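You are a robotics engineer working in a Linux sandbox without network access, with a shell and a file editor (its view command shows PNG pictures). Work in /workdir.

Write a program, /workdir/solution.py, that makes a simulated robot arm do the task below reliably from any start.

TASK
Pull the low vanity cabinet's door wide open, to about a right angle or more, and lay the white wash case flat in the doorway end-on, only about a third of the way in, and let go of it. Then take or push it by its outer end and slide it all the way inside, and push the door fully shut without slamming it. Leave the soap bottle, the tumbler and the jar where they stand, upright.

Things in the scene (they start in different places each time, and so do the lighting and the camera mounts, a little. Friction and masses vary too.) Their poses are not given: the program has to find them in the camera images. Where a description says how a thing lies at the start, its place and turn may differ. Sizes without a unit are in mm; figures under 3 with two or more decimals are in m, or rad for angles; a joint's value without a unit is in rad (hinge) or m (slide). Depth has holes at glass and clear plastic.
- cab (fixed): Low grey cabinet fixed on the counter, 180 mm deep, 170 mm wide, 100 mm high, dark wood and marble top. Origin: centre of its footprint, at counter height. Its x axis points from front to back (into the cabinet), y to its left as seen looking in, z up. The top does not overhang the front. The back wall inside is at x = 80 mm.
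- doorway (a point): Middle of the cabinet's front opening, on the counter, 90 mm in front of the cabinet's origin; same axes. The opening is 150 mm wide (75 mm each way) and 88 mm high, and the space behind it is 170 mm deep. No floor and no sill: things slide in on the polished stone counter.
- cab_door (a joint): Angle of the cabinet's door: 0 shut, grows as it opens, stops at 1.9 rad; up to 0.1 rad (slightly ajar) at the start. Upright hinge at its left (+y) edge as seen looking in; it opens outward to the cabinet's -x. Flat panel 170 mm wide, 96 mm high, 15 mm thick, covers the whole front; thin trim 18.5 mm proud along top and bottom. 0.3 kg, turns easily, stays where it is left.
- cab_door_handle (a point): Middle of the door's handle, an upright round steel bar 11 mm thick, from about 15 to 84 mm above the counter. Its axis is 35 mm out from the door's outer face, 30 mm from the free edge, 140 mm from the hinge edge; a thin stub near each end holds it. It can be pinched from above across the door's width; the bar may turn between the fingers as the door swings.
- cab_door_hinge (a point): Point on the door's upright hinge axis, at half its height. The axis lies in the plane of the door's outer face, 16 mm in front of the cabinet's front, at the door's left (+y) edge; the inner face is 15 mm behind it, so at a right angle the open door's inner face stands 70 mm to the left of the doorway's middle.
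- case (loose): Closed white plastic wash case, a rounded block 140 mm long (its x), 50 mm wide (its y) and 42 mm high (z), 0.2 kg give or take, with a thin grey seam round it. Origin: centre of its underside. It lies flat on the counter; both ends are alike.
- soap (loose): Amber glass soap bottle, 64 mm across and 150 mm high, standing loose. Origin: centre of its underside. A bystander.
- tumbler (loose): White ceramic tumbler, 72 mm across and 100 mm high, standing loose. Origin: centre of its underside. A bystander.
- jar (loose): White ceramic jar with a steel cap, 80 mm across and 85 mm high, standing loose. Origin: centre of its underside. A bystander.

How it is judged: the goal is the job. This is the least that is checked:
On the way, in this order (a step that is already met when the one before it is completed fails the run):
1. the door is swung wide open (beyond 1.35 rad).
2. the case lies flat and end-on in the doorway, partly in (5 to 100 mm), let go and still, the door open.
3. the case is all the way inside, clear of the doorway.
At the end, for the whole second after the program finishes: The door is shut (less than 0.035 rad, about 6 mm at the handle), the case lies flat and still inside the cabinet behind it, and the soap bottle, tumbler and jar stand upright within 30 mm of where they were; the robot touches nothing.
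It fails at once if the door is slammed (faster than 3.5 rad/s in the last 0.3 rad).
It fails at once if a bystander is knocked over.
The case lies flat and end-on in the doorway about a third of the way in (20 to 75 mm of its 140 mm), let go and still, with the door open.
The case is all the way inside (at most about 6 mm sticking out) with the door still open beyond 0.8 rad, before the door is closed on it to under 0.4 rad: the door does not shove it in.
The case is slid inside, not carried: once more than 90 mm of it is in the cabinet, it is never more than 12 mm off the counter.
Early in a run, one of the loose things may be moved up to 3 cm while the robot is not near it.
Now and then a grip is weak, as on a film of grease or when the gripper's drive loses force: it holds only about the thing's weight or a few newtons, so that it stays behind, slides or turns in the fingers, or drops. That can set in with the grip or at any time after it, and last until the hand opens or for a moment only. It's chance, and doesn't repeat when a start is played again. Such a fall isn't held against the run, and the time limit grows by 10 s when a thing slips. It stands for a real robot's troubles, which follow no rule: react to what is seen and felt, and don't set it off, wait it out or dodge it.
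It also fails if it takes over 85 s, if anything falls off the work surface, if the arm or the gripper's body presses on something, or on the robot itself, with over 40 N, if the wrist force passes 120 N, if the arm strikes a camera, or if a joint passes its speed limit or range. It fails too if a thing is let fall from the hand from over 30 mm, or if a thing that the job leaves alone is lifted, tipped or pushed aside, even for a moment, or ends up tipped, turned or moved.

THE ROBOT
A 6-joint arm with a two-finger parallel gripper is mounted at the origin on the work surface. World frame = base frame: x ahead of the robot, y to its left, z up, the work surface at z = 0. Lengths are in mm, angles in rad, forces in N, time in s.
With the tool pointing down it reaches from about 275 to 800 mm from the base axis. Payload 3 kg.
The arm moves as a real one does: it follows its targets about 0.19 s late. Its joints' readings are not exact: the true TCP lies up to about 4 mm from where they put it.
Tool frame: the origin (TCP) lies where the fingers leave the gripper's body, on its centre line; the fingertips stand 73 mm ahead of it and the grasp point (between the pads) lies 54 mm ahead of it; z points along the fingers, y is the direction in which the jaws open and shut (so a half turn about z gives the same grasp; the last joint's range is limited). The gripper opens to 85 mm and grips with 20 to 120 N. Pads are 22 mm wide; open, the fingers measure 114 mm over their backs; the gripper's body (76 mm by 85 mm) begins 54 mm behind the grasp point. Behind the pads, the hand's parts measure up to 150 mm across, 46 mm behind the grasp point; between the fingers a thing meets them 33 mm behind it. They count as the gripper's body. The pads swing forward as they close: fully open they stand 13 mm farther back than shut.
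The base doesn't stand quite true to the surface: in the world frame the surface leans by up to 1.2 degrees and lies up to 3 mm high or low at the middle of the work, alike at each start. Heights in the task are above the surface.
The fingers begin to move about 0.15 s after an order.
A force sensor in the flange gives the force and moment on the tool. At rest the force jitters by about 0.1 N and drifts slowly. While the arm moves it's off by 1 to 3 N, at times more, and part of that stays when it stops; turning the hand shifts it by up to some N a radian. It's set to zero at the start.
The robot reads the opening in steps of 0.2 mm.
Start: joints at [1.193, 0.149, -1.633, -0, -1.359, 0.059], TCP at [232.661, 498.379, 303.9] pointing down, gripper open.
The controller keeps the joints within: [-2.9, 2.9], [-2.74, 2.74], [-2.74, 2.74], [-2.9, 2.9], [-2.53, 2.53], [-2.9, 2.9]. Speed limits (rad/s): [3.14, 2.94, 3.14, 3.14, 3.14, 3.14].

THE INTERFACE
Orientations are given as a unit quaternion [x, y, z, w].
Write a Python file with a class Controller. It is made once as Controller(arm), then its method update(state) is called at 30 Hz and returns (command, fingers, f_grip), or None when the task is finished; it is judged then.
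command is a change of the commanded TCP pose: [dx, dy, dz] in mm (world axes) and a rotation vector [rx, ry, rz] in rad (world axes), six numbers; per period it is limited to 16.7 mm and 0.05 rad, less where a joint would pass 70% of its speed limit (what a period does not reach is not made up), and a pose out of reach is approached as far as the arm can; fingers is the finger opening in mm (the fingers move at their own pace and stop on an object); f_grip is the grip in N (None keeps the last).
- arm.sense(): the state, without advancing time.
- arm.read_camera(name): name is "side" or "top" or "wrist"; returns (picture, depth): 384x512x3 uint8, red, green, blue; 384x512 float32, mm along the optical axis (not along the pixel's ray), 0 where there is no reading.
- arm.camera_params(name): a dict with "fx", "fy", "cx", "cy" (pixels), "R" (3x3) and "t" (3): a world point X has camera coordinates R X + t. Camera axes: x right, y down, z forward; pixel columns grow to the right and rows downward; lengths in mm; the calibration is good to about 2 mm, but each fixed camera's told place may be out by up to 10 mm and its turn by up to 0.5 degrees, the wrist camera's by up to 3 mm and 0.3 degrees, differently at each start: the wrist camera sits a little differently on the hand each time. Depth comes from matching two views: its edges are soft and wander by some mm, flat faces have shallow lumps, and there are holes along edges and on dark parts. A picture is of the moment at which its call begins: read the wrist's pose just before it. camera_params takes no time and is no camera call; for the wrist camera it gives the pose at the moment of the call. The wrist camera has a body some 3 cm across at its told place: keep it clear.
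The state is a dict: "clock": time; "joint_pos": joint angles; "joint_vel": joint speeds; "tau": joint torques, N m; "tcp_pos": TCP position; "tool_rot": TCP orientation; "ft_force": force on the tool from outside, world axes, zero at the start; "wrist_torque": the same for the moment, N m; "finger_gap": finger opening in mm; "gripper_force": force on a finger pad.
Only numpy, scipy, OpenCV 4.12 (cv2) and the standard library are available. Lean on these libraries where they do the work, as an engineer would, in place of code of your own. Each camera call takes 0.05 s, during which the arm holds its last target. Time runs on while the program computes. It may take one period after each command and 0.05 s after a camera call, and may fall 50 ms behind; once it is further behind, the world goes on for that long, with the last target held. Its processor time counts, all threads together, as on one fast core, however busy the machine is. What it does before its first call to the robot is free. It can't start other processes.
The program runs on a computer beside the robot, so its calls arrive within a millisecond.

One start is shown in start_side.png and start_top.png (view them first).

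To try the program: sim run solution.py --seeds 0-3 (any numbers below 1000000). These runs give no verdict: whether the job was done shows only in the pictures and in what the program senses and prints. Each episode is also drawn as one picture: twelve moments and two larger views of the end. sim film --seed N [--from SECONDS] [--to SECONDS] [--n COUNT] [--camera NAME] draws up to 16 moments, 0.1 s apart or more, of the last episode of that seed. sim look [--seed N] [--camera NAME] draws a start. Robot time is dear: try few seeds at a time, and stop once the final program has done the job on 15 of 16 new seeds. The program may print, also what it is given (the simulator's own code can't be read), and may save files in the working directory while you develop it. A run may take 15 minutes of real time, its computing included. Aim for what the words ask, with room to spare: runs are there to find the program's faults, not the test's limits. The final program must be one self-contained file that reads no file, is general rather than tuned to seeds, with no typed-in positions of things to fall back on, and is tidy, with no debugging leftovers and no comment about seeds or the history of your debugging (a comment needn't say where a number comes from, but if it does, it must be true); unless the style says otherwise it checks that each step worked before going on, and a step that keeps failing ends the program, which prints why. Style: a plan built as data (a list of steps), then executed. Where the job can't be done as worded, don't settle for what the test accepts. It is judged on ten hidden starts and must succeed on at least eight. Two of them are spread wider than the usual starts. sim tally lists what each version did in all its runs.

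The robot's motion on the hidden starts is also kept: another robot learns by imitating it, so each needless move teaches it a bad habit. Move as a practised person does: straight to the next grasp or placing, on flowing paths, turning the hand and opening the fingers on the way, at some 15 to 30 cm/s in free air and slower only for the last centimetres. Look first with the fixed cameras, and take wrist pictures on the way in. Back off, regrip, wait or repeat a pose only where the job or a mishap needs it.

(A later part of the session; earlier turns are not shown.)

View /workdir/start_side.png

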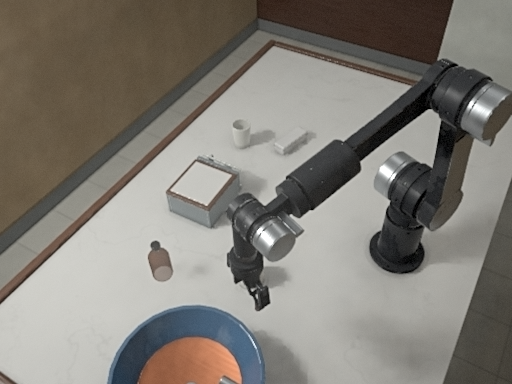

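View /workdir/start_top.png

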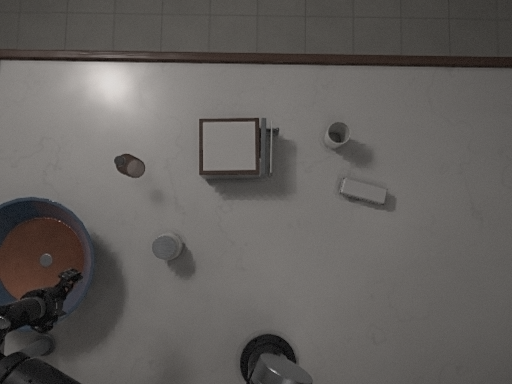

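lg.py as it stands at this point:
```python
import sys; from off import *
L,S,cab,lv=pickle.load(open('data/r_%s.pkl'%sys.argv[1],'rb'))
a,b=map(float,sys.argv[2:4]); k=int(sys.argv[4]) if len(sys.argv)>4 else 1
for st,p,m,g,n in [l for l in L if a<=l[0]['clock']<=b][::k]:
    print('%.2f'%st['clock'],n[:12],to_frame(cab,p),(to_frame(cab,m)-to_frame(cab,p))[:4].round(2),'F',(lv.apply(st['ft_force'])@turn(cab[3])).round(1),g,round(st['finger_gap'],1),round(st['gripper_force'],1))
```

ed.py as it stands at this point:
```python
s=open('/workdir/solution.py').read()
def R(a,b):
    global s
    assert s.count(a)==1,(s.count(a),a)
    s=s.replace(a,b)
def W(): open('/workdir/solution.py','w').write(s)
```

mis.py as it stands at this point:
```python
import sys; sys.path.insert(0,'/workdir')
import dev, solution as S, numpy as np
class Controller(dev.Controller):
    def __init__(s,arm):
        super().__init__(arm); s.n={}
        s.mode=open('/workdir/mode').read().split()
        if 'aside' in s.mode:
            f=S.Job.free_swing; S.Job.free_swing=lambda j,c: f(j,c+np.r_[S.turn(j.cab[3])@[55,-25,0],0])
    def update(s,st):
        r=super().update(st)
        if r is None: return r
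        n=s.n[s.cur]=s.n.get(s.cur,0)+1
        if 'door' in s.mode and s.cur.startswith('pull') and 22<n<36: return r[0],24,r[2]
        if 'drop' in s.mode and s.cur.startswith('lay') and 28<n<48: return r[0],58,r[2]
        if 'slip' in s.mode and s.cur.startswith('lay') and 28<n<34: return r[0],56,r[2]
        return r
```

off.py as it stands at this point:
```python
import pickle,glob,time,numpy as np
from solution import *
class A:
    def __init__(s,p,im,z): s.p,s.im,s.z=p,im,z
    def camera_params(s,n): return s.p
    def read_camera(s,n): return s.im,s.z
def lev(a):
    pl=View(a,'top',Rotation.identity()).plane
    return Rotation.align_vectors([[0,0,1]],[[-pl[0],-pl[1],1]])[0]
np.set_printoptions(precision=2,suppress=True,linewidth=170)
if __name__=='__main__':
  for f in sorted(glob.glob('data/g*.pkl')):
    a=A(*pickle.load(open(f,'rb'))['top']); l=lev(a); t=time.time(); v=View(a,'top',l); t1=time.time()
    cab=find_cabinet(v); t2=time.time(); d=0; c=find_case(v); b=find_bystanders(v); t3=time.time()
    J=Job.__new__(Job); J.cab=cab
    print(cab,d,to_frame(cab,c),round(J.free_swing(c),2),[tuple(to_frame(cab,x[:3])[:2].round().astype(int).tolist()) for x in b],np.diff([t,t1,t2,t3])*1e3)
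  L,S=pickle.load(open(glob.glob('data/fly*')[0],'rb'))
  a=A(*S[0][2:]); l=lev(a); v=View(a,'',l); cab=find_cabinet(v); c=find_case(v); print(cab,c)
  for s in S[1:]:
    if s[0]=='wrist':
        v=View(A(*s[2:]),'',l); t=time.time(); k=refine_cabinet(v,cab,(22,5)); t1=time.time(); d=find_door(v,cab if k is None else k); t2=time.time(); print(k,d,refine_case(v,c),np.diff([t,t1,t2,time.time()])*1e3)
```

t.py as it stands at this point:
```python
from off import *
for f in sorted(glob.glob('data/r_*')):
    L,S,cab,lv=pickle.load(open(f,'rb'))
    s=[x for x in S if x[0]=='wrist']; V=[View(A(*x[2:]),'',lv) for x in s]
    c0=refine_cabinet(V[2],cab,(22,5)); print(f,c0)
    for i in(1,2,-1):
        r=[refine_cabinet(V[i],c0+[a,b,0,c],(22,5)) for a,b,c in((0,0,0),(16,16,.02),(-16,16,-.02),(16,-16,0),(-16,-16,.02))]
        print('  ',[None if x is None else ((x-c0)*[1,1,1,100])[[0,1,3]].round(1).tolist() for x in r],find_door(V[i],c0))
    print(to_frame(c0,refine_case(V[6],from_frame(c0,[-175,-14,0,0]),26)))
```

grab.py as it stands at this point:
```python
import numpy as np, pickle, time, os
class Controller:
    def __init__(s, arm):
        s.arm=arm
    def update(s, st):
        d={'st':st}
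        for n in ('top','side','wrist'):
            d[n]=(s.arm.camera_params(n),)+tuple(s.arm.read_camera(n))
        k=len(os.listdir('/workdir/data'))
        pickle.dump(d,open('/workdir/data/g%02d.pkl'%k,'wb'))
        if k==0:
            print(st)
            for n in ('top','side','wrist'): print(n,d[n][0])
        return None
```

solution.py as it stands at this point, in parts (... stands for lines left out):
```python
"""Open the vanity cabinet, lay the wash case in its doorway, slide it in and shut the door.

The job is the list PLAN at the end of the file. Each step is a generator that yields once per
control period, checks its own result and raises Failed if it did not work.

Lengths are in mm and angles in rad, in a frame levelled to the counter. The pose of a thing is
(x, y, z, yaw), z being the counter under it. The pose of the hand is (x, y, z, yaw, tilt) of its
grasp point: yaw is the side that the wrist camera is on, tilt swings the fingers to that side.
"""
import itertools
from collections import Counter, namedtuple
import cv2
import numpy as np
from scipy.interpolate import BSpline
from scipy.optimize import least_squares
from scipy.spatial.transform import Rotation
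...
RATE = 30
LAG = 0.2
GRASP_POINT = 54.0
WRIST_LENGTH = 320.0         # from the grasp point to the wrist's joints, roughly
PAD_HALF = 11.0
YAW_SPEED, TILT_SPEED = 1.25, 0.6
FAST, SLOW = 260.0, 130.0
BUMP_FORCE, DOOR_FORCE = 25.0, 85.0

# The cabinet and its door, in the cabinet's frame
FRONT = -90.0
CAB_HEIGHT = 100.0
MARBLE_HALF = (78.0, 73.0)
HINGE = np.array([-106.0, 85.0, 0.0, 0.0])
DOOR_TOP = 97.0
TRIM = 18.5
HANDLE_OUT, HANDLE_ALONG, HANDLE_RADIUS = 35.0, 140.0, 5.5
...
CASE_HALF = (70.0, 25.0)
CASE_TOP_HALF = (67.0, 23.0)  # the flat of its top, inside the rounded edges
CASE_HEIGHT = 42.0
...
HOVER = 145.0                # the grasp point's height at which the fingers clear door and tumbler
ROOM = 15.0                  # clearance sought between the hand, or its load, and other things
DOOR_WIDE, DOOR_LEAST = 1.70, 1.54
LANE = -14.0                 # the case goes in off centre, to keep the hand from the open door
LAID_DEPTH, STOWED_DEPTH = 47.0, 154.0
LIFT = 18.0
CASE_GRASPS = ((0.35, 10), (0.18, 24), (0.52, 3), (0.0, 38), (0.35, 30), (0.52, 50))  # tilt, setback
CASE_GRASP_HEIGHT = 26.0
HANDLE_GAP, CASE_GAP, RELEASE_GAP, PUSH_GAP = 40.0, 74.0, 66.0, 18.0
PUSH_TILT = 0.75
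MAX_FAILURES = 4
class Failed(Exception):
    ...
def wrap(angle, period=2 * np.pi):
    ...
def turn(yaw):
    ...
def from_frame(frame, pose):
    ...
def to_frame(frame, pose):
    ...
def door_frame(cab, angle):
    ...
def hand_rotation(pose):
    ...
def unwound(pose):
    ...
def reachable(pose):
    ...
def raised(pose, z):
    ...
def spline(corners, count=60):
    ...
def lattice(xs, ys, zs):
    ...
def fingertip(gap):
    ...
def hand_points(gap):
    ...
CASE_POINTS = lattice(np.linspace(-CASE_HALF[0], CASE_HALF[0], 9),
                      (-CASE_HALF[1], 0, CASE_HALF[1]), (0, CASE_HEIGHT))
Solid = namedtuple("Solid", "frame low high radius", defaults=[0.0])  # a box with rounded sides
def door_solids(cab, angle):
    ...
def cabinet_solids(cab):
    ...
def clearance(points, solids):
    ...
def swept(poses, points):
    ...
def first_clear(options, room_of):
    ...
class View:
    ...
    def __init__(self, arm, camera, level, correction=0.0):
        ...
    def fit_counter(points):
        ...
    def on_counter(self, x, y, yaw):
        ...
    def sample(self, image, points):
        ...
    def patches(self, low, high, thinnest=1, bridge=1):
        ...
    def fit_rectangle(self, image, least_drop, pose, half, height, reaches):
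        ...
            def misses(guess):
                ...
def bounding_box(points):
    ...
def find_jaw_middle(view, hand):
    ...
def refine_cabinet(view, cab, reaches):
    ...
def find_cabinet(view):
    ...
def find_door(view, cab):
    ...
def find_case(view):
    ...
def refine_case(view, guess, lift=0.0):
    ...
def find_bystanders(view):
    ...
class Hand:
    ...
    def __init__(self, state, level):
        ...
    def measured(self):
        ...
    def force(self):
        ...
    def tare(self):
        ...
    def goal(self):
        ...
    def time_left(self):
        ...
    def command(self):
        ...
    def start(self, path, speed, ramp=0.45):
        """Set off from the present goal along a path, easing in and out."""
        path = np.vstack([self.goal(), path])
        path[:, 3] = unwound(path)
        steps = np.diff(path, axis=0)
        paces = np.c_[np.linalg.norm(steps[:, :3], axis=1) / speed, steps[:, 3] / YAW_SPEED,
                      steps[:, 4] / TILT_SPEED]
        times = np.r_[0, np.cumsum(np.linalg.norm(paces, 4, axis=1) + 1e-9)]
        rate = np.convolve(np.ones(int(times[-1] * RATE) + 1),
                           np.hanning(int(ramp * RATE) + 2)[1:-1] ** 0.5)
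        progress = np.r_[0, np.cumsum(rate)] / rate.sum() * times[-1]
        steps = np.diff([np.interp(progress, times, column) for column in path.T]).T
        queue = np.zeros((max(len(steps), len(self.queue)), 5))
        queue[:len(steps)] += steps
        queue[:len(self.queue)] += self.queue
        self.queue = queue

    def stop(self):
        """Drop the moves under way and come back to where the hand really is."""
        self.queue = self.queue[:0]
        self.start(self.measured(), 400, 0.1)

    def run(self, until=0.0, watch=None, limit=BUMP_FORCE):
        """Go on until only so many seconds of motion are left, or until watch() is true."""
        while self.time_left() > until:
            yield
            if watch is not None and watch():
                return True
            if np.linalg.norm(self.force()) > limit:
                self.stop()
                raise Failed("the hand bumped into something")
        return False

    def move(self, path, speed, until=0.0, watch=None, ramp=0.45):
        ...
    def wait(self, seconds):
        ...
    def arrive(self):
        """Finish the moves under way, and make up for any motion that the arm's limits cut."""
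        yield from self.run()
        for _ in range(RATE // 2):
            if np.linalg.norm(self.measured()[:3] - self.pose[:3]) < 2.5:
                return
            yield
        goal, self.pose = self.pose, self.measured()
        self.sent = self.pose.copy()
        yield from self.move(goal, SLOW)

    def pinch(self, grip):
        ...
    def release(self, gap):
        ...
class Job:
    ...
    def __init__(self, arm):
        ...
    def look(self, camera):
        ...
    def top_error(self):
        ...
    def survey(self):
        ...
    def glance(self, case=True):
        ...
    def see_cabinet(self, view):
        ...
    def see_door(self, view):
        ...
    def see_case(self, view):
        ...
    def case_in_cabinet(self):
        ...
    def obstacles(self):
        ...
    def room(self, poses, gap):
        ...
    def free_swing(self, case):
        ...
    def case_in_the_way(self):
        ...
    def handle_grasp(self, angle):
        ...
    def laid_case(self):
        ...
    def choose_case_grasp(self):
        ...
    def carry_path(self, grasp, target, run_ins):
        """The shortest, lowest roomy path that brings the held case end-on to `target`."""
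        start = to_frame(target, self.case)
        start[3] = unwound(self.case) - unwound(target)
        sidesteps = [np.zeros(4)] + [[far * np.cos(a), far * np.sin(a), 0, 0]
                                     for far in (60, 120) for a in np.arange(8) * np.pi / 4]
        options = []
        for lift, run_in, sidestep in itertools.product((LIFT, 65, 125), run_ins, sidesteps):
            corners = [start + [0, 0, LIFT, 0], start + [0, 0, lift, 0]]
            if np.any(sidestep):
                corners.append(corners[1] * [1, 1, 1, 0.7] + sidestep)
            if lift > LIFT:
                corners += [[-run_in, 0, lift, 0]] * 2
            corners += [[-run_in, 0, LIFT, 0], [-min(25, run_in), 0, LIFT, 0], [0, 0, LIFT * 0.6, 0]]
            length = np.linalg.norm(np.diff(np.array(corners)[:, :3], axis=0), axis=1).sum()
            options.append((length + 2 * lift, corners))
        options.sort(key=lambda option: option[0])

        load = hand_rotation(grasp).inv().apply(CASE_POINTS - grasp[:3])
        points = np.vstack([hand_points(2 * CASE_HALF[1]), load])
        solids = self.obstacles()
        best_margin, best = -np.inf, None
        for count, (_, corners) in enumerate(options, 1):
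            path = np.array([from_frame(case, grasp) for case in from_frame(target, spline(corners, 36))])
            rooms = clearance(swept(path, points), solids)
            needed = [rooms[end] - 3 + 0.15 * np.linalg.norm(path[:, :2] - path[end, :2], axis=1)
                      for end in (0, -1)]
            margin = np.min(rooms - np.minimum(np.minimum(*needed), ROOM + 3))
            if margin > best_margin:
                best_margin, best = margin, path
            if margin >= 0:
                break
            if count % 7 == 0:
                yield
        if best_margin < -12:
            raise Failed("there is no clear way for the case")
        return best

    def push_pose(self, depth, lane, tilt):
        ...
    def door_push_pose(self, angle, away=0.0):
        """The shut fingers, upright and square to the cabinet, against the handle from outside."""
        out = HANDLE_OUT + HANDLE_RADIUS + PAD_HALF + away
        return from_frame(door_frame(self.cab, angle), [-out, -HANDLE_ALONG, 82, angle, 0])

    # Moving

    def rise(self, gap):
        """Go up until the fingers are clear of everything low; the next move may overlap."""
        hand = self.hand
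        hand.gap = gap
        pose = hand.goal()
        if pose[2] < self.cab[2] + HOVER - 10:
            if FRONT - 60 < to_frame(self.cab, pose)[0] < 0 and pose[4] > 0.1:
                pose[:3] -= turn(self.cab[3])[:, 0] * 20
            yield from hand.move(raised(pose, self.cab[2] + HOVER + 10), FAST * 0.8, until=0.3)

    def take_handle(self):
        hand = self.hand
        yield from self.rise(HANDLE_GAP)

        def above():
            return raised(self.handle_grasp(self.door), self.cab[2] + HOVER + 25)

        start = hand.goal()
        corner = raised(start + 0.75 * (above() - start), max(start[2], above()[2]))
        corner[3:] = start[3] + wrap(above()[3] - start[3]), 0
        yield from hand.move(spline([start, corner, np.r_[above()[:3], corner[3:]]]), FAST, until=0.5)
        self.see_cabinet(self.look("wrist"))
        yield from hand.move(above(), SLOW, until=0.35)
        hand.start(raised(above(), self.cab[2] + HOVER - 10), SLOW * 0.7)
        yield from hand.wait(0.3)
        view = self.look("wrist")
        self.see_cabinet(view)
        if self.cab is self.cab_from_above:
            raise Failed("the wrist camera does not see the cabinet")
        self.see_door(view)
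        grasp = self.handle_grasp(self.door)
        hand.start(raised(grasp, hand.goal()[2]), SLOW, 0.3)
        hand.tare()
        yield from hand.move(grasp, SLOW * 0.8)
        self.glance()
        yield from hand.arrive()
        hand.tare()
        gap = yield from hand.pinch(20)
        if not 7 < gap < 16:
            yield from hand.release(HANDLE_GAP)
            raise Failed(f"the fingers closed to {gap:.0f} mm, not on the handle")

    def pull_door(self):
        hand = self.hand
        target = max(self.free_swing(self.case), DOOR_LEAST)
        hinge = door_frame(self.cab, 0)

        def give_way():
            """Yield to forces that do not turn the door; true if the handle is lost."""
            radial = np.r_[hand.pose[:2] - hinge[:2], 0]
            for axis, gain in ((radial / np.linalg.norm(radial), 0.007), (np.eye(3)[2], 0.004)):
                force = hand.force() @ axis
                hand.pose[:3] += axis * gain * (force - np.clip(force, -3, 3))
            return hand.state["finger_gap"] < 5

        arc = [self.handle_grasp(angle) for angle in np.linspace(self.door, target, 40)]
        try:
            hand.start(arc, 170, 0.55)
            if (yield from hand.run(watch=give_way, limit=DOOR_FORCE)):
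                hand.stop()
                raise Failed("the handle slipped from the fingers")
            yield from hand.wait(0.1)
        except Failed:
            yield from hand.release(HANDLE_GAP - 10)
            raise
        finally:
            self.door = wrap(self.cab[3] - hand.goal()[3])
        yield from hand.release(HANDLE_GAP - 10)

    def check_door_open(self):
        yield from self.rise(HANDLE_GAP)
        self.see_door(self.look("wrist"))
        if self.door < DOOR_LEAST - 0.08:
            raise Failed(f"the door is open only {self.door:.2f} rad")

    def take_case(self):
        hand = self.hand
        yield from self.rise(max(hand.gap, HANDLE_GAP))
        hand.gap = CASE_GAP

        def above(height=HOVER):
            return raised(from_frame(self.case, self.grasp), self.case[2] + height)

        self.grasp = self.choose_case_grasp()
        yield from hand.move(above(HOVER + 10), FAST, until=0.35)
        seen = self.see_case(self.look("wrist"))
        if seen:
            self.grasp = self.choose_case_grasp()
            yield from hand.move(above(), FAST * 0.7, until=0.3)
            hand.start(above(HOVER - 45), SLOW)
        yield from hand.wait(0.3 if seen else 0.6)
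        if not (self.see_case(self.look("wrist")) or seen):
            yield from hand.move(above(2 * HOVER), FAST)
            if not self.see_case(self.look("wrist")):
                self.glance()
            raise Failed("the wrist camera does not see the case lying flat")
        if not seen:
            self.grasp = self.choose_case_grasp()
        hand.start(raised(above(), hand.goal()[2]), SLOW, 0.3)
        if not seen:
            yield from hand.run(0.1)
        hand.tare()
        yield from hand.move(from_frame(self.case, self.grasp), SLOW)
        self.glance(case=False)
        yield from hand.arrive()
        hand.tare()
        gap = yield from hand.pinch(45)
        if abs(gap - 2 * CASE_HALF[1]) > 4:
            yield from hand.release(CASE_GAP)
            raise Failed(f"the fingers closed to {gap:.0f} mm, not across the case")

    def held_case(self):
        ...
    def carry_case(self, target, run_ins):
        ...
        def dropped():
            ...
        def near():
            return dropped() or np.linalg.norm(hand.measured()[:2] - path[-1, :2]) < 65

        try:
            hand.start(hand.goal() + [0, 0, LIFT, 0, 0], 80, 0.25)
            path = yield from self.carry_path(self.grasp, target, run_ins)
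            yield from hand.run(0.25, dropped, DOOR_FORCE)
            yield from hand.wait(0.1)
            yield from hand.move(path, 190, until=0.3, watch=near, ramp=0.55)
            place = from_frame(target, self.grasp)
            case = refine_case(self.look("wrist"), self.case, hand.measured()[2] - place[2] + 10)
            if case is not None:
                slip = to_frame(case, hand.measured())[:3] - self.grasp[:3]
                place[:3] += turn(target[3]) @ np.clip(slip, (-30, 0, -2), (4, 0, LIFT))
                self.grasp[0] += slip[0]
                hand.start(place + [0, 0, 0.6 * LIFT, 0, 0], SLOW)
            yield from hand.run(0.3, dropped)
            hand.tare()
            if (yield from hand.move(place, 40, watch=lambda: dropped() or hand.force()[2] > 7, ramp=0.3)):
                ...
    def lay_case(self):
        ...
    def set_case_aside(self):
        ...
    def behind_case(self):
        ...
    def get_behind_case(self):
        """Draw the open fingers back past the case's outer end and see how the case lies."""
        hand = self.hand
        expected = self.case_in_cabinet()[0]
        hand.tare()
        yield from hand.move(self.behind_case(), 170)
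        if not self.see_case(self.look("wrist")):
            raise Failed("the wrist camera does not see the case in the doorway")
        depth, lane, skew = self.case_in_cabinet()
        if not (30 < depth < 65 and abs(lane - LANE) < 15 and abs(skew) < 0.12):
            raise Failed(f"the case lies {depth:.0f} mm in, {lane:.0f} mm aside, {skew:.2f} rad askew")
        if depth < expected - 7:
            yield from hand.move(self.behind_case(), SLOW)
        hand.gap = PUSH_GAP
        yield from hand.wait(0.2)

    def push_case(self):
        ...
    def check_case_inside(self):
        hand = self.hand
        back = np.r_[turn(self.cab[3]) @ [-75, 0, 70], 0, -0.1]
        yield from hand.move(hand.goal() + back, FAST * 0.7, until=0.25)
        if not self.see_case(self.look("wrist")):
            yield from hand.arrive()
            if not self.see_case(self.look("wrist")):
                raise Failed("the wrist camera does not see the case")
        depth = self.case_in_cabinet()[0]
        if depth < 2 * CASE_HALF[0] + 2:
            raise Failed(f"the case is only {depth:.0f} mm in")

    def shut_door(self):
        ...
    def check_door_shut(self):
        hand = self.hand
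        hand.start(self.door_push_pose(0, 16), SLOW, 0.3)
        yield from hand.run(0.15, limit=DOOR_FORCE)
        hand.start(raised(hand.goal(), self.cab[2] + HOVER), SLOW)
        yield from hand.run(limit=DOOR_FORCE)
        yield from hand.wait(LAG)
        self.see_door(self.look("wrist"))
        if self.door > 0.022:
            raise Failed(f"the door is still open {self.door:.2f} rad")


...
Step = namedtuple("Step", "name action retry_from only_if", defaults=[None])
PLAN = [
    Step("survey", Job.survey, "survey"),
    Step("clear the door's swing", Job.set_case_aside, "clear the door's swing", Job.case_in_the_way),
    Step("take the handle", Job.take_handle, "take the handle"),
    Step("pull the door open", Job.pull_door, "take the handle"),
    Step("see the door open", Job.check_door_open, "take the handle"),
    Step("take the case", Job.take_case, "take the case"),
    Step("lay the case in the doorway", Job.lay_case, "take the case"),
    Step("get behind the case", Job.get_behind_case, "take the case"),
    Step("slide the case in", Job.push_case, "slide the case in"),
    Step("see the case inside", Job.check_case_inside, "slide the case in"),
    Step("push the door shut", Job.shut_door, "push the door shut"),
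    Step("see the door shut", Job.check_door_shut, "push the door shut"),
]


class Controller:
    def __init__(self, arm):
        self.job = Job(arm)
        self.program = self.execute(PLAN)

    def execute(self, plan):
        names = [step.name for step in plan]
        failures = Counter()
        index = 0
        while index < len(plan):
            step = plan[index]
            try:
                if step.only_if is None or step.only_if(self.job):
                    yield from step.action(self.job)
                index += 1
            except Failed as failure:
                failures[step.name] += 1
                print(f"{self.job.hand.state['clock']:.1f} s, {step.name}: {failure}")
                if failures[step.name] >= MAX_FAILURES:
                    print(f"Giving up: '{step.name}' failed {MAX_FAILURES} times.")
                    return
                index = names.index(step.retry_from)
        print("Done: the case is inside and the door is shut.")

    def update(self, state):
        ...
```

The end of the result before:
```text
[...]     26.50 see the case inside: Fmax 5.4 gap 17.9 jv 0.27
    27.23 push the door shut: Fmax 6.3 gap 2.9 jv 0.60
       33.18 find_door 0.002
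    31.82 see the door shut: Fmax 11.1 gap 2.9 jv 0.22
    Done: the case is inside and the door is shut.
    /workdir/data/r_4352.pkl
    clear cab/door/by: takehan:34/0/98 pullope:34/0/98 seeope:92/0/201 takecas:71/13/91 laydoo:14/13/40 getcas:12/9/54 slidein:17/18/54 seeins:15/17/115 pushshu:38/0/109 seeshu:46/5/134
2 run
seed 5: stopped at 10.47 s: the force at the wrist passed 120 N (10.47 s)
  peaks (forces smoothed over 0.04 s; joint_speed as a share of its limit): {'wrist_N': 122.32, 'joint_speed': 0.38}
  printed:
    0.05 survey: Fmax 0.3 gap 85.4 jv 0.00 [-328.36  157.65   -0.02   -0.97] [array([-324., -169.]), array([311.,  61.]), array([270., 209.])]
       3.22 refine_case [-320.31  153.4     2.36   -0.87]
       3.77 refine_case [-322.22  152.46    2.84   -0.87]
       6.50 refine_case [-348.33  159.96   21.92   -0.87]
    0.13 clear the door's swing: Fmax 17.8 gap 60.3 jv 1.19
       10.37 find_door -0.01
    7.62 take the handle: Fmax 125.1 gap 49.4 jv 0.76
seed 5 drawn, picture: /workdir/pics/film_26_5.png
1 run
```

```bash
cd /workdir; python3 lg.py 4352 15.2 18.4 4; sim film --seed 13 --from 15.5 --to 18.5 --n 12 --camera wrist
```

```text
15.22 lay the case [-452.97   91.78   44.5    -2.56    0.35] [ -0.14   2.07 -13.46  -0.01] F [ 4.1 -5.5 -3.3] 0.0 49.4 46.8
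15.35 lay the case [-449.94   89.91   44.48   -2.5     0.35] [-2.65  4.29 -5.83 -0.06] F [ 4.  -4.7 -2.1] 0.0 49.4 46.9
15.48 lay the case [-444.05   86.15   44.46   -2.38    0.35] [-6.54  6.36 -2.14 -0.14] F [ 4.7 -5.3 -2.7] 0.0 49.4 46.9
15.62 lay the case [-436.36   81.     44.43   -2.22    0.35] [-10.31   7.96  -0.61  -0.22] F [ 3.1 -4.6 -3. ] 0.0 49.4 46.9
15.75 lay the case [-428.5    75.4    44.4    -2.06    0.35] [-11.46   9.12  -0.44  -0.25] F [ 3.8 -5.1 -3.5] 0.0 49.4 46.9
15.88 lay the case [-420.76   69.56   44.37   -1.89    0.35] [-9.87 13.56 -3.44 -0.26] F [ 3.7 -3.4 -2.9] 0.0 49.4 46.9
16.02 lay the case [-413.1    63.47   44.33   -1.73    0.35] [-10.89  11.65  -0.91  -0.26] F [ 4.7 -3.6  0.4] 0.0 58.1 0.0
16.15 lay the case [-405.49   57.11   44.3    -1.56    0.35] [-11.97  10.38   2.68  -0.26] F [ 2.7 -3.1 -0.8] 0.0 58.1 0.2
16.28 lay the case [-397.87   50.5    44.27   -1.4     0.35] [-12.08  10.92   2.84  -0.26] F [ 2.4  0.1 -1.7] 0.0 58.1 0.2
16.42 lay the case [-390.17   43.63   44.24   -1.23    0.35] [-12.24  11.37   2.85  -0.26] F [ 2.5  0.4 -1.3] 0.0 58.1 0.2
16.55 lay the case [-381.63   36.48   44.21   -1.07    0.35] [-13.21  11.69   3.    -0.26] F [ 1.2 -0.2  1.8] 0.0 56.6 2.1
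16.68 lay the case [-372.1    29.15   44.17   -0.9     0.35] [-15.21  11.24   3.91  -0.26] F [ 0.5 -0.1  6.2] 0.0 52.5 42.8
16.82 lay the case [-361.25   21.67   44.14   -0.74    0.35] [-18.86  12.23   3.94  -0.27] F [0.5 0.3 4.4] 0.0 52.5 42.7
16.95 lay the case [-348.67   14.09   44.11   -0.58    0.35] [-24.41  13.46   3.98  -0.27] F [-1.6 -0.4  5.1] 0.0 52.5 42.7
17.08 lay the case [-333.87    6.54   44.08   -0.42    0.35] [-27.63  13.26   4.02  -0.27] F [-1.5  1.   2.3] 0.0 52.5 42.2
17.22 lay the case [-316.28   -0.76   44.05   -0.27    0.35] [-30.59  12.36   4.01  -0.26] F [-1.7  1.3  3. ] 0.0 52.5 42.2
17.35 lay the case [-294.85   -7.11   44.03   -0.14    0.35] [-36.44  11.19   4.01  -0.24] F [-2.7 -0.6  2.7] 0.0 52.5 42.1
17.48 lay the case [-270.87  -11.74   44.01   -0.05    0.35] [-41.45   8.72   3.96  -0.19] F [-3.6  0.2  3.7] 0.0 52.5 42.2
17.62 lay the case [-245.75  -13.81   44.     -0.      0.35] [-44.45   4.88   3.87  -0.12] F [-4.3 -1.3  4.2] 0.0 52.5 42.3
17.75 lay the case [-220.48  -14.     43.91    0.      0.35] [-45.44   1.15   3.88  -0.05] F [-5.6  0.2  4.1] 0.0 52.5 42.1
17.88 lay the case [-195.21  -14.     43.49    0.      0.35] [-46.11  -1.2    4.03  -0.01] F [-7.7  0.  16.8] 0.0 52.5 44.2
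18.02 lay the case [-169.96  -14.     42.51   -0.      0.35] [-48.25  -2.34   4.91  -0.  ] F [-7.7 -0.2 19.7] 0.0 52.5 44.1
18.15 lay the case [-201.57  -15.85   46.19   -0.      0.35] [ 8.09 -0.96  1.15  0.  ] F [-7.  -0.7 21.5] 74.0 52.5 44.3
18.28 lay the case [-212.1   -16.47   47.42   -0.      0.35] [22.48  0.06 -0.26  0.  ] F [-1.6 -0.3 -1.2] 74.0 63.2 0.0
picture: /workdir/pics/part_0_13.png
```

View /workdir/pics/part_0_13.png

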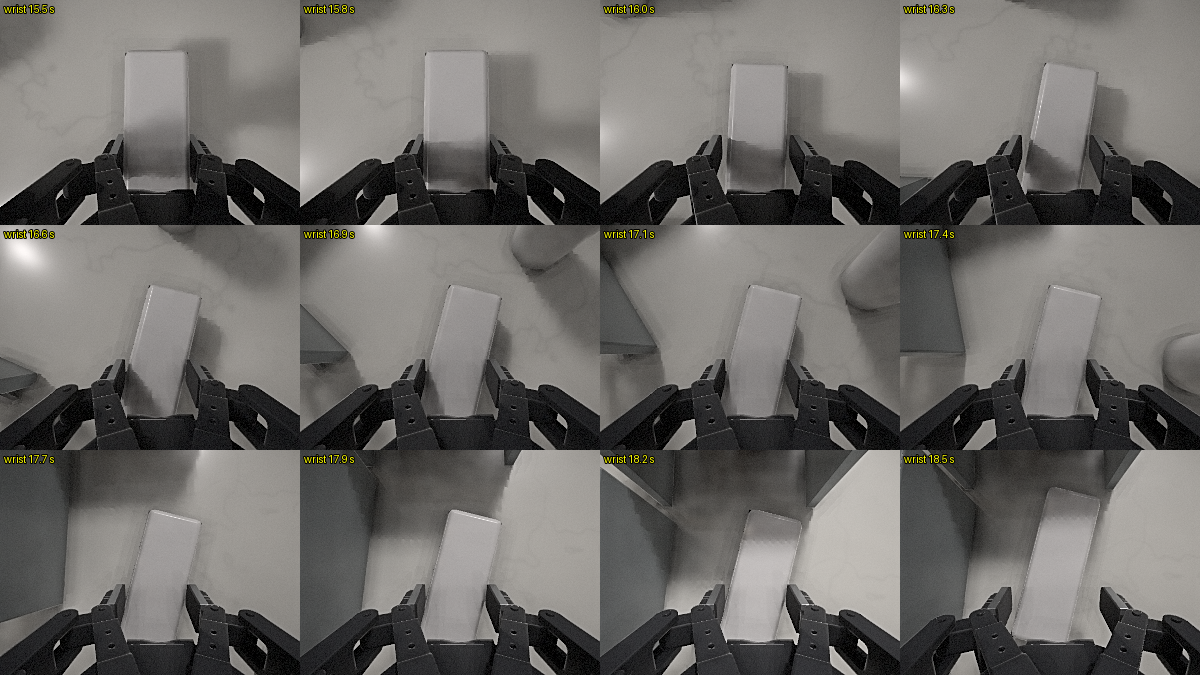

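```bash
cd /workdir; python3 - <<'E'
from ed import *
R('''    def rise(self, gap):''','''    def rise(self):''')
R('''        hand.gap = gap
        pose = hand.goal()
''','''        pose = hand.goal()
''')
R('''        yield from self.rise(HANDLE_GAP)

        def above''','''        yield from self.rise()
        hand.gap = HANDLE_GAP

        def above''')
R("yield from self.rise(HANDLE_GAP)","yield from self.rise()")
R("yield from self.rise(max(hand.gap, HANDLE_GAP))","yield from self.rise()")
R("[-min(25, run_in), 0, LIFT, 0], [0, 0, LIFT * 0.6, 0]]","[-min(25, run_in), 0, LIFT, 0], [0, 0, LIFT, 0]]")
R("                hand.start(place + [0, 0, 0.6 * LIFT, 0, 0], SLOW)\n            yield from hand.run(0.3, dropped)\n",
  "                hand.start(raised(place, hand.goal()[2]), SLOW, 0.3)\n            yield from hand.run(0.35, dropped, LOAD_FORCE)\n")
R("            yield from hand.move(path, 190, until=0.3, watch=near, ramp=0.55)\n","            hand.start(path, 190, 0.55)\n            yield from hand.run(0.3, near, LOAD_FORCE)\n")
R("yield from hand.run(0.25, dropped, DOOR_FORCE)","yield from hand.run(0.25, dropped, LOAD_FORCE)")
R("BUMP_FORCE, DOOR_FORCE = 25.0, 85.0","BUMP_FORCE, LOAD_FORCE, DOOR_FORCE = 25.0, 40.0, 85.0  # stop: hand empty, loaded, on the door")
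R("hand.move(place, 40,","hand.move(place, 45,")
W()
E
echo aside slip > mode;  sim run mis.py --seeds 5; sed -n '/def carry_case/,/def lay_case/p' solution.py
```

```text
seed 5: ran (32.57 s, 0.17 s of it while the program computed)
  peaks (forces smoothed over 0.04 s; joint_speed as a share of its limit): {'wrist_N': 36.26, 'joint_speed': 0.64}
  printed:
    0.05 survey: Fmax 0.3 gap 85.4 jv 0.00 [-328.36  157.65   -0.02   -0.97] [array([-324., -169.]), array([311.,  61.]), array([270., 209.])]
       3.22 refine_case [-320.31  153.4     2.36   -0.87]
       3.77 refine_case [-322.22  152.46    2.84   -0.87]
       6.50 refine_case [-348.01  159.86   21.92   -0.87]
    0.13 clear the door's swing: Fmax 17.8 gap 60.3 jv 1.19
       10.40 find_door 0.008
    7.65 take the handle: Fmax 8.2 gap 9.9 jv 0.76
    11.90 pull the door open: Fmax 40.3 gap 25.7 jv 0.94
       14.90 find_door 1.684
    14.43 see the door open: Fmax 4.9 gap 30.0 jv 0.32
       15.88 refine_case [-407.25  180.12    0.17   -0.89]
       16.43 refine_case [-408.8   180.58    0.6    -0.88]
    14.90 take the case: Fmax 18.3 gap 49.4 jv 2.00 [-10.     0.    26.     0.     0.35]
       20.53 refine_case [-184.    -16.2     0.31   -0.12]
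    17.93 lay the case in the doorway: Fmax 29.6 gap 60.7 jv 0.48
       22.48 refine_case [-126.28  -17.02    1.54   -0.11]
    21.28 get behind the case: Fmax 7.0 gap 60.3 jv 0.53
    22.73 slide the case in: Fmax 8.1 gap 17.9 jv 0.17
       25.30 refine_case [-11.84 -10.62   1.49  -0.  ]
    24.57 see the case inside: Fmax 7.2 gap 17.9 jv 0.25
    25.30 push the door shut: Fmax 6.5 gap 2.9 jv 0.59
       31.05 find_door 0.004
    29.68 see the door shut: Fmax 11.4 gap 2.9 jv 0.21
    Done: the case is inside and the door is shut.
    /workdir/data/r_3369.pkl
    clear cab/door/by: clearswi:151/146/133 takehan:34/0/122 pullope:34/0/83 seeope:94/0/208 takecas:102/10/220 laydoo:16/16/49 getcas:12/12/58 slidein:17/20/58 seeins:15/19/101 pushshu:38/0/89 seeshu:47/6/104
seed 5 drawn, picture: /workdir/pics/film_27_5.png
1 run
    def carry_case(self, target, run_ins):
        """Carry the case low to `target`, set it down and let go."""
        hand = self.hand

        def dropped():
            if hand.state["finger_gap"] > 2 * CASE_HALF[1] - 6:
                self.case = raised(self.held_case(), target[2])
                return False
            hand.stop()
            raise Failed("the case slipped from the fingers")

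        def near():
            return dropped() or np.linalg.norm(hand.measured()[:2] - path[-1, :2]) < 65

        try:
            hand.start(hand.goal() + [0, 0, LIFT, 0, 0], 80, 0.25)
            path = yield from self.carry_path(self.grasp, target, run_ins)
            yield from hand.run(0.25, dropped, LOAD_FORCE)
            yield from hand.wait(0.1)
            hand.start(path, 190, 0.55)
            yield from hand.run(0.3, near, LOAD_FORCE)
            place = from_frame(target, self.grasp)
            case = refine_case(self.look("wrist"), self.case, hand.measured()[2] - place[2] + 10)
            if case is not None:
                slip = to_frame(case, hand.measured())[:3] - self.grasp[:3]
                place[:3] += turn(target[3]) @ np.clip(slip, (-30, 0, -2), (4, 0, LIFT))
                self.grasp[0] += slip[0]
                hand.start(raised(place, hand.goal()[2]), SLOW, 0.3)
            yield from hand.run(0.35, dropped, LOAD_FORCE)
            hand.tare()
            if (yield from hand.move(place, 45, watch=lambda: dropped() or hand.force()[2] > 7, ramp=0.3)):
                hand.stop()
            yield from hand.run()
            yield from hand.wait(0.1)
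        except Failed:
            yield from hand.release(CASE_GAP)
            raise
        yield from hand.release(RELEASE_GAP)
        self.case = raised(self.held_case(), target[2])

    def lay_case(self):
```

```bash
cd /workdir; python3 - <<'E'
from ed import *
R('''    def run(self, until''','''    def stop_descent(self):
        self.queue[:, 2] = 0
        self.start(raised(self.goal(), self.measured()[2]), 400, 0.1)

    def run(self, until''')
R('''            if (yield from hand.move(place, 45, watch=lambda: dropped() or hand.force()[2] > 7, ramp=0.3)):
                hand.stop()
            yield from hand.run()
''','''            hand.start(place, 45, 0.3)
            if (yield from hand.run(0, lambda: dropped() or hand.force()[2] > 7, LOAD_FORCE)):
                hand.stop_descent()
            yield from hand.run(limit=LOAD_FORCE)
''')
R('''        paces = np.c_[np.linalg.norm(steps[:, :3], axis=1) / speed, steps[:, 3] / YAW_SPEED,
                      steps[:, 4] / TILT_SPEED]''','''        paces = np.c_[np.linalg.norm(steps[:, :3], axis=1) / speed,
                      np.hypot(steps[:, 3] / YAW_SPEED, steps[:, 4] / TILT_SPEED)]''')
R('''            if np.linalg.norm(self.measured()[:3] - self.pose[:3]) < 2.5:
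                return''','''            error = self.measured() - self.pose
            if np.linalg.norm(error[:3]) < 2.5 and np.linalg.norm(wrap(error[3:])) < 0.025:
                return''')
R('''        start = hand.goal()
        corner = raised(start + 0.75 * (above() - start), max(start[2], above()[2]))
        corner[3:] = start[3] + wrap(above()[3] - start[3]), 0
        yield from hand.move(spline([start, corner, np.r_[above()[:3], corner[3:]]]), FAST, until=0.5)
''','''        start, end = hand.goal(), above()
        start[3], end[3] = unwound(start), unwound(end)
        corner = np.r_[start[:2] + 0.75 * (end - start)[:2], max(start[2], end[2]), end[3:]]
        yield from hand.move(spline([start, corner, end]), FAST, until=0.5)
''')
R('''            self.door = wrap(self.cab[3] - hand.goal()[3])
        yield from hand.release(HANDLE_GAP - 10)
''','''            self.door = wrap(self.cab[3] - hand.goal()[3])
        self.glance()
        yield from hand.release(HANDLE_GAP - 10)
''')
R('''            yield from hand.wait(0.1)
        except Failed:
            yield from hand.release(HANDLE_GAP - 10)''','''            yield from hand.wait(0.05)
        except Failed:
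            yield from hand.release(HANDLE_GAP - 10)''')
R('''            raise Failed(f"the door is open only {self.door:.2f} rad")
''','''            raise Failed(f"the door is open only {self.door:.2f} rad")
        return f"the door is open {self.door:.2f} rad"
''')
R('''        if not (30 < depth < 65 and abs(lane - LANE) < 15 and abs(skew) < 0.12):
            raise Failed(f"the case lies {depth:.0f} mm in, {lane:.0f} mm aside, {skew:.2f} rad askew")
''','''        result = f"the case lies {depth:.0f} mm in, {lane:.0f} mm aside, {skew:.2f} rad askew"
        if not (30 < depth < 65 and abs(lane - LANE) < 15 and abs(skew) < 0.12):
            raise Failed(result)
''')
R('''        hand.gap = PUSH_GAP
        yield from hand.wait(0.2)
''','''        hand.gap = PUSH_GAP
        yield from hand.wait(0.2)
        return result
''')
R('''            raise Failed(f"the case is only {depth:.0f} mm in")
''','''            raise Failed(f"the case is only {depth:.0f} mm in")
        return f"the case's outer end is {depth - 2 * CASE_HALF[0]:.0f} mm inside"
''')
R('''            raise Failed(f"the door is still open {self.door:.2f} rad")
''','''            raise Failed(f"the door is still open {self.door:.2f} rad")
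        return f"the door is at {self.door:.3f} rad"
''')
R('''                    yield from step.action(self.job)
                index += 1''','''                    result = yield from step.action(self.job)
                    if result:
                        self.report(step, result)
                index += 1''')
R('''                print(f"{self.job.hand.state['clock']:.1f} s, {step.name}: {failure}")
''','''                self.report(step, f"FAILED, {failure}")
''')
R('''    def execute(self, plan):
''','''    def report(self, step, text):
        print(f"{self.job.hand.state['clock']:.1f} s, {step.name}: {text}")

    def execute(self, plan):
        """Run the steps in order; after a failure, go on from the step's `retry_from`."""
''')
R("checks its own result and raises Failed if it did not work.","and raises Failed if it finds that it, or the step before it, did not work.")
R("control period, and raises","control period and raises")
W()
E
cat > t.py <<'E'
from off import *
L,S,cab,lv=pickle.load(open('data/r_4527.pkl','rb'))
s=[x for x in S if x[0]=='wrist' and abs(x[1]-9.2)<.1][0]; v=View(A(*s[2:]),'',lv)
P=to_frame(cab,v.points[abs(v.height-98)<4]); P=P[np.hypot(P[:,0]+445,P[:,1]+29)<70]
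print(cv2.minEnclosingCircle(P[:,:2].astype(np.float32)))
for x in S:
    if x[0]=='top':
        v=View(A(*x[2:]),'',lv)
        if x is S[0]: c=find_cabinet(v)
        print(x[1],[to_frame(cab,b[:3]+(cab-c)[:3])[:2].round() for b in find_bystanders(v)])
E
python3 t.py; awk 'length>105{print FILENAME":"FNR": "length}' solution.py; python3 -m pyflakes solution.py; sim run solution.py --seeds 100-103
```

```text
((-440.0780944824219, -23.311782836914062), 37.743099212646484)
0.0 [array([-445.,  -23.]), array([213.,  77.]), array([113., 248.])]
0.05 [array([-445.,  -25.]), array([213.,  77.]), array([112., 247.])]
3.9833 [array([-444.,  -22.]), array([213.,  77.]), array([114., 247.])]
10.25 [array([-444.,  -21.]), array([215.,  79.]), array([116., 249.])]
solution.py:656: 106
seed 100: ran (27.08 s)
  peaks (forces smoothed over 0.04 s; joint_speed as a share of its limit): {'wrist_N': 41.04, 'joint_speed': 0.52}
  printed:
    8.0 s, see the door open: the door is open 1.71 rad
    16.8 s, get behind the case: the case lies 45 mm in, -14 mm aside, 0.00 rad askew
    19.3 s, see the case inside: the case's outer end is 6 mm inside
    25.7 s, see the door shut: the door is at -0.005 rad
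    Done: the case is inside and the door is shut.
seed 101: ran (34.35 s)
  peaks (forces smoothed over 0.04 s; joint_speed as a share of its limit): {'wrist_N': 47.04, 'joint_speed': 0.67}
  printed:
    15.3 s, see the door open: the door is open 1.70 rad
    24.2 s, get behind the case: the case lies 43 mm in, -14 mm aside, -0.01 rad askew
    26.8 s, see the case inside: the case's outer end is 4 mm inside
    33.0 s, see the door shut: the door is at 0.002 rad
    Done: the case is inside and the door is shut.
seed 102: ran (27.1 s)
  peaks (forces smoothed over 0.04 s; joint_speed as a share of its limit): {'wrist_N': 44.69, 'joint_speed': 0.56}
  printed:
    0.1 s, survey: FAILED, the case was not found
    7.6 s, see the door open: the door is open 1.69 rad
    17.4 s, get behind the case: the case lies 44 mm in, -15 mm aside, -0.00 rad askew
    19.9 s, see the case inside: the case's outer end is 9 mm inside
    25.8 s, see the door shut: the door is at 0.001 rad
    Done: the case is inside and the door is shut.
seed 103: ran (27.22 s)
  peaks (forces smoothed over 0.04 s; joint_speed as a share of its limit): {'wrist_N': 53.94, 'joint_speed': 0.44}
  printed:
    7.3 s, see the door open: the door is open 1.71 rad
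    17.1 s, get behind the case: the case lies 44 mm in, -14 mm aside, -0.01 rad askew
    19.7 s, see the case inside: the case's outer end is 6 mm inside
    25.9 s, see the door shut: the door is at -0.000 rad
    Done: the case is inside and the door is shut.
seed 100 drawn, picture: /workdir/pics/film_31_100.png
seed 101 drawn, picture: /workdir/pics/film_31_101.png
seed 102 drawn, picture: /workdir/pics/film_31_102.png
seed 103 drawn, picture: /workdir/pics/film_31_103.png
4 run
```

View /workdir/pics/film_31_101.png

```bash
cd /workdir; mkdir -p old; mv data/r_* old/; sim run grab.py --seeds 101-102 >/dev/null; cat > t.py <<'E'
from off import *
T=[]
for f in sorted(glob.glob('data/g*.pkl')):
    a=A(*pickle.load(open(f,'rb'))['top']); v=View(a,'top',lev(a)); cab=find_cabinet(v); c=find_case(v)
    J=Job.__new__(Job); J.cab=cab
    print(f,[(len(h),np.round(bounding_box(p)[1:3]),round(float(np.mean(abs(h-np.median(h))<5)),2)) for p,h in v.patches(27,54,6) if 200<len(h)<2000],None if c is None else (to_frame(cab,c),round(J.free_swing(c),2)))
    T.append(np.vstack([a.im[...,::-1],cv2.applyColorMap(np.clip(np.nan_to_num(v.height)*2+10,0,255).astype(np.uint8),cv2.COLORMAP_TURBO)]))
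cv2.imwrite('pics/t.png',np.hstack(T[-2:]))
E
python3 t.py
```

View /workdir/pics/t.png

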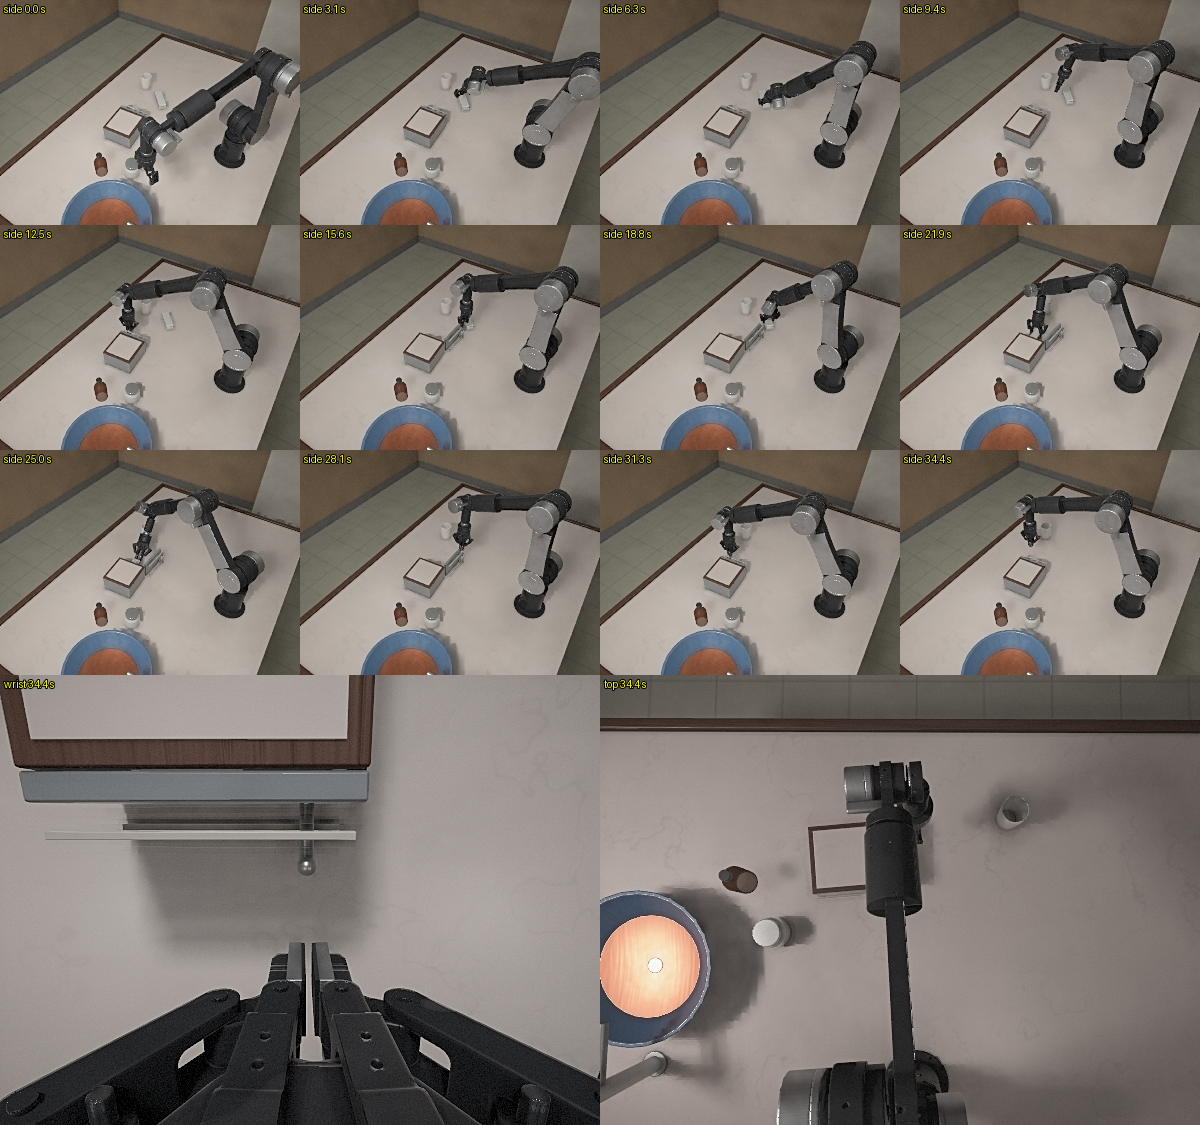

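```text
data/g00.pkl [(616, array([141.,  54.]), 0.78)] (array([-572.95,   55.03,    0.02,   -0.61]), 1.7)
data/g01.pkl [(716, array([150.,  53.]), 0.78)] (array([-416.38,  222.66,    0.02,   -0.75]), 1.7)
data/g02.pkl [(657, array([144.,  45.]), 0.79)] (array([-402.43,   85.59,    0.03,    0.38]), 1.7)
data/g03.pkl [(654, array([140.,  48.]), 0.75)] (array([-370.7 ,  195.89,    0.16,   -0.2 ]), 1.7)
data/g04.pkl [(666, array([144.,  55.]), 0.75)] (array([-328.08,  160.31,    0.04,   -0.92]), np.float64(1.62))
data/g05.pkl [(575, array([139.,  45.]), 0.74)] (array([-375.84,   43.16,    0.07,    0.47]), 1.7)
data/g06.pkl [(674, array([144.,  50.]), 0.78)] (array([-509.6 ,   57.79,    0.07,    0.35]), 1.7)
data/g07.pkl [(642, array([141.,  45.]), 0.77)] (array([-537.4 ,   48.3 ,    0.21,    0.06]), 1.7)
data/g08.pkl [(627, array([141.,  54.]), 0.74)] (array([-579.47,  246.72,    0.16,   -0.99]), 1.7)
data/g09.pkl [(665, array([149.,  54.]), 0.74)] (array([-484.34,  123.91,    0.06,   -0.77]), 1.7)
data/g10.pkl [(698, array([143.,  58.]), 0.74)] (array([-577.87,  -82.3 ,    0.15,    0.81]), 1.7)
data/g11.pkl [(576, array([149.,  48.]), 0.77)] (array([-564.48,  135.  ,    0.03,   -0.33]), 1.7)
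data/g13.pkl [(658, array([151.,  51.]), 0.76)] (array([-572.86,  167.06,    0.05,    0.18]), 1.7)
data/g14.pkl [(681, array([139.,  52.]), 0.76)] (array([-344.69,   75.96,    0.08,    0.68]), np.float64(1.5))
```

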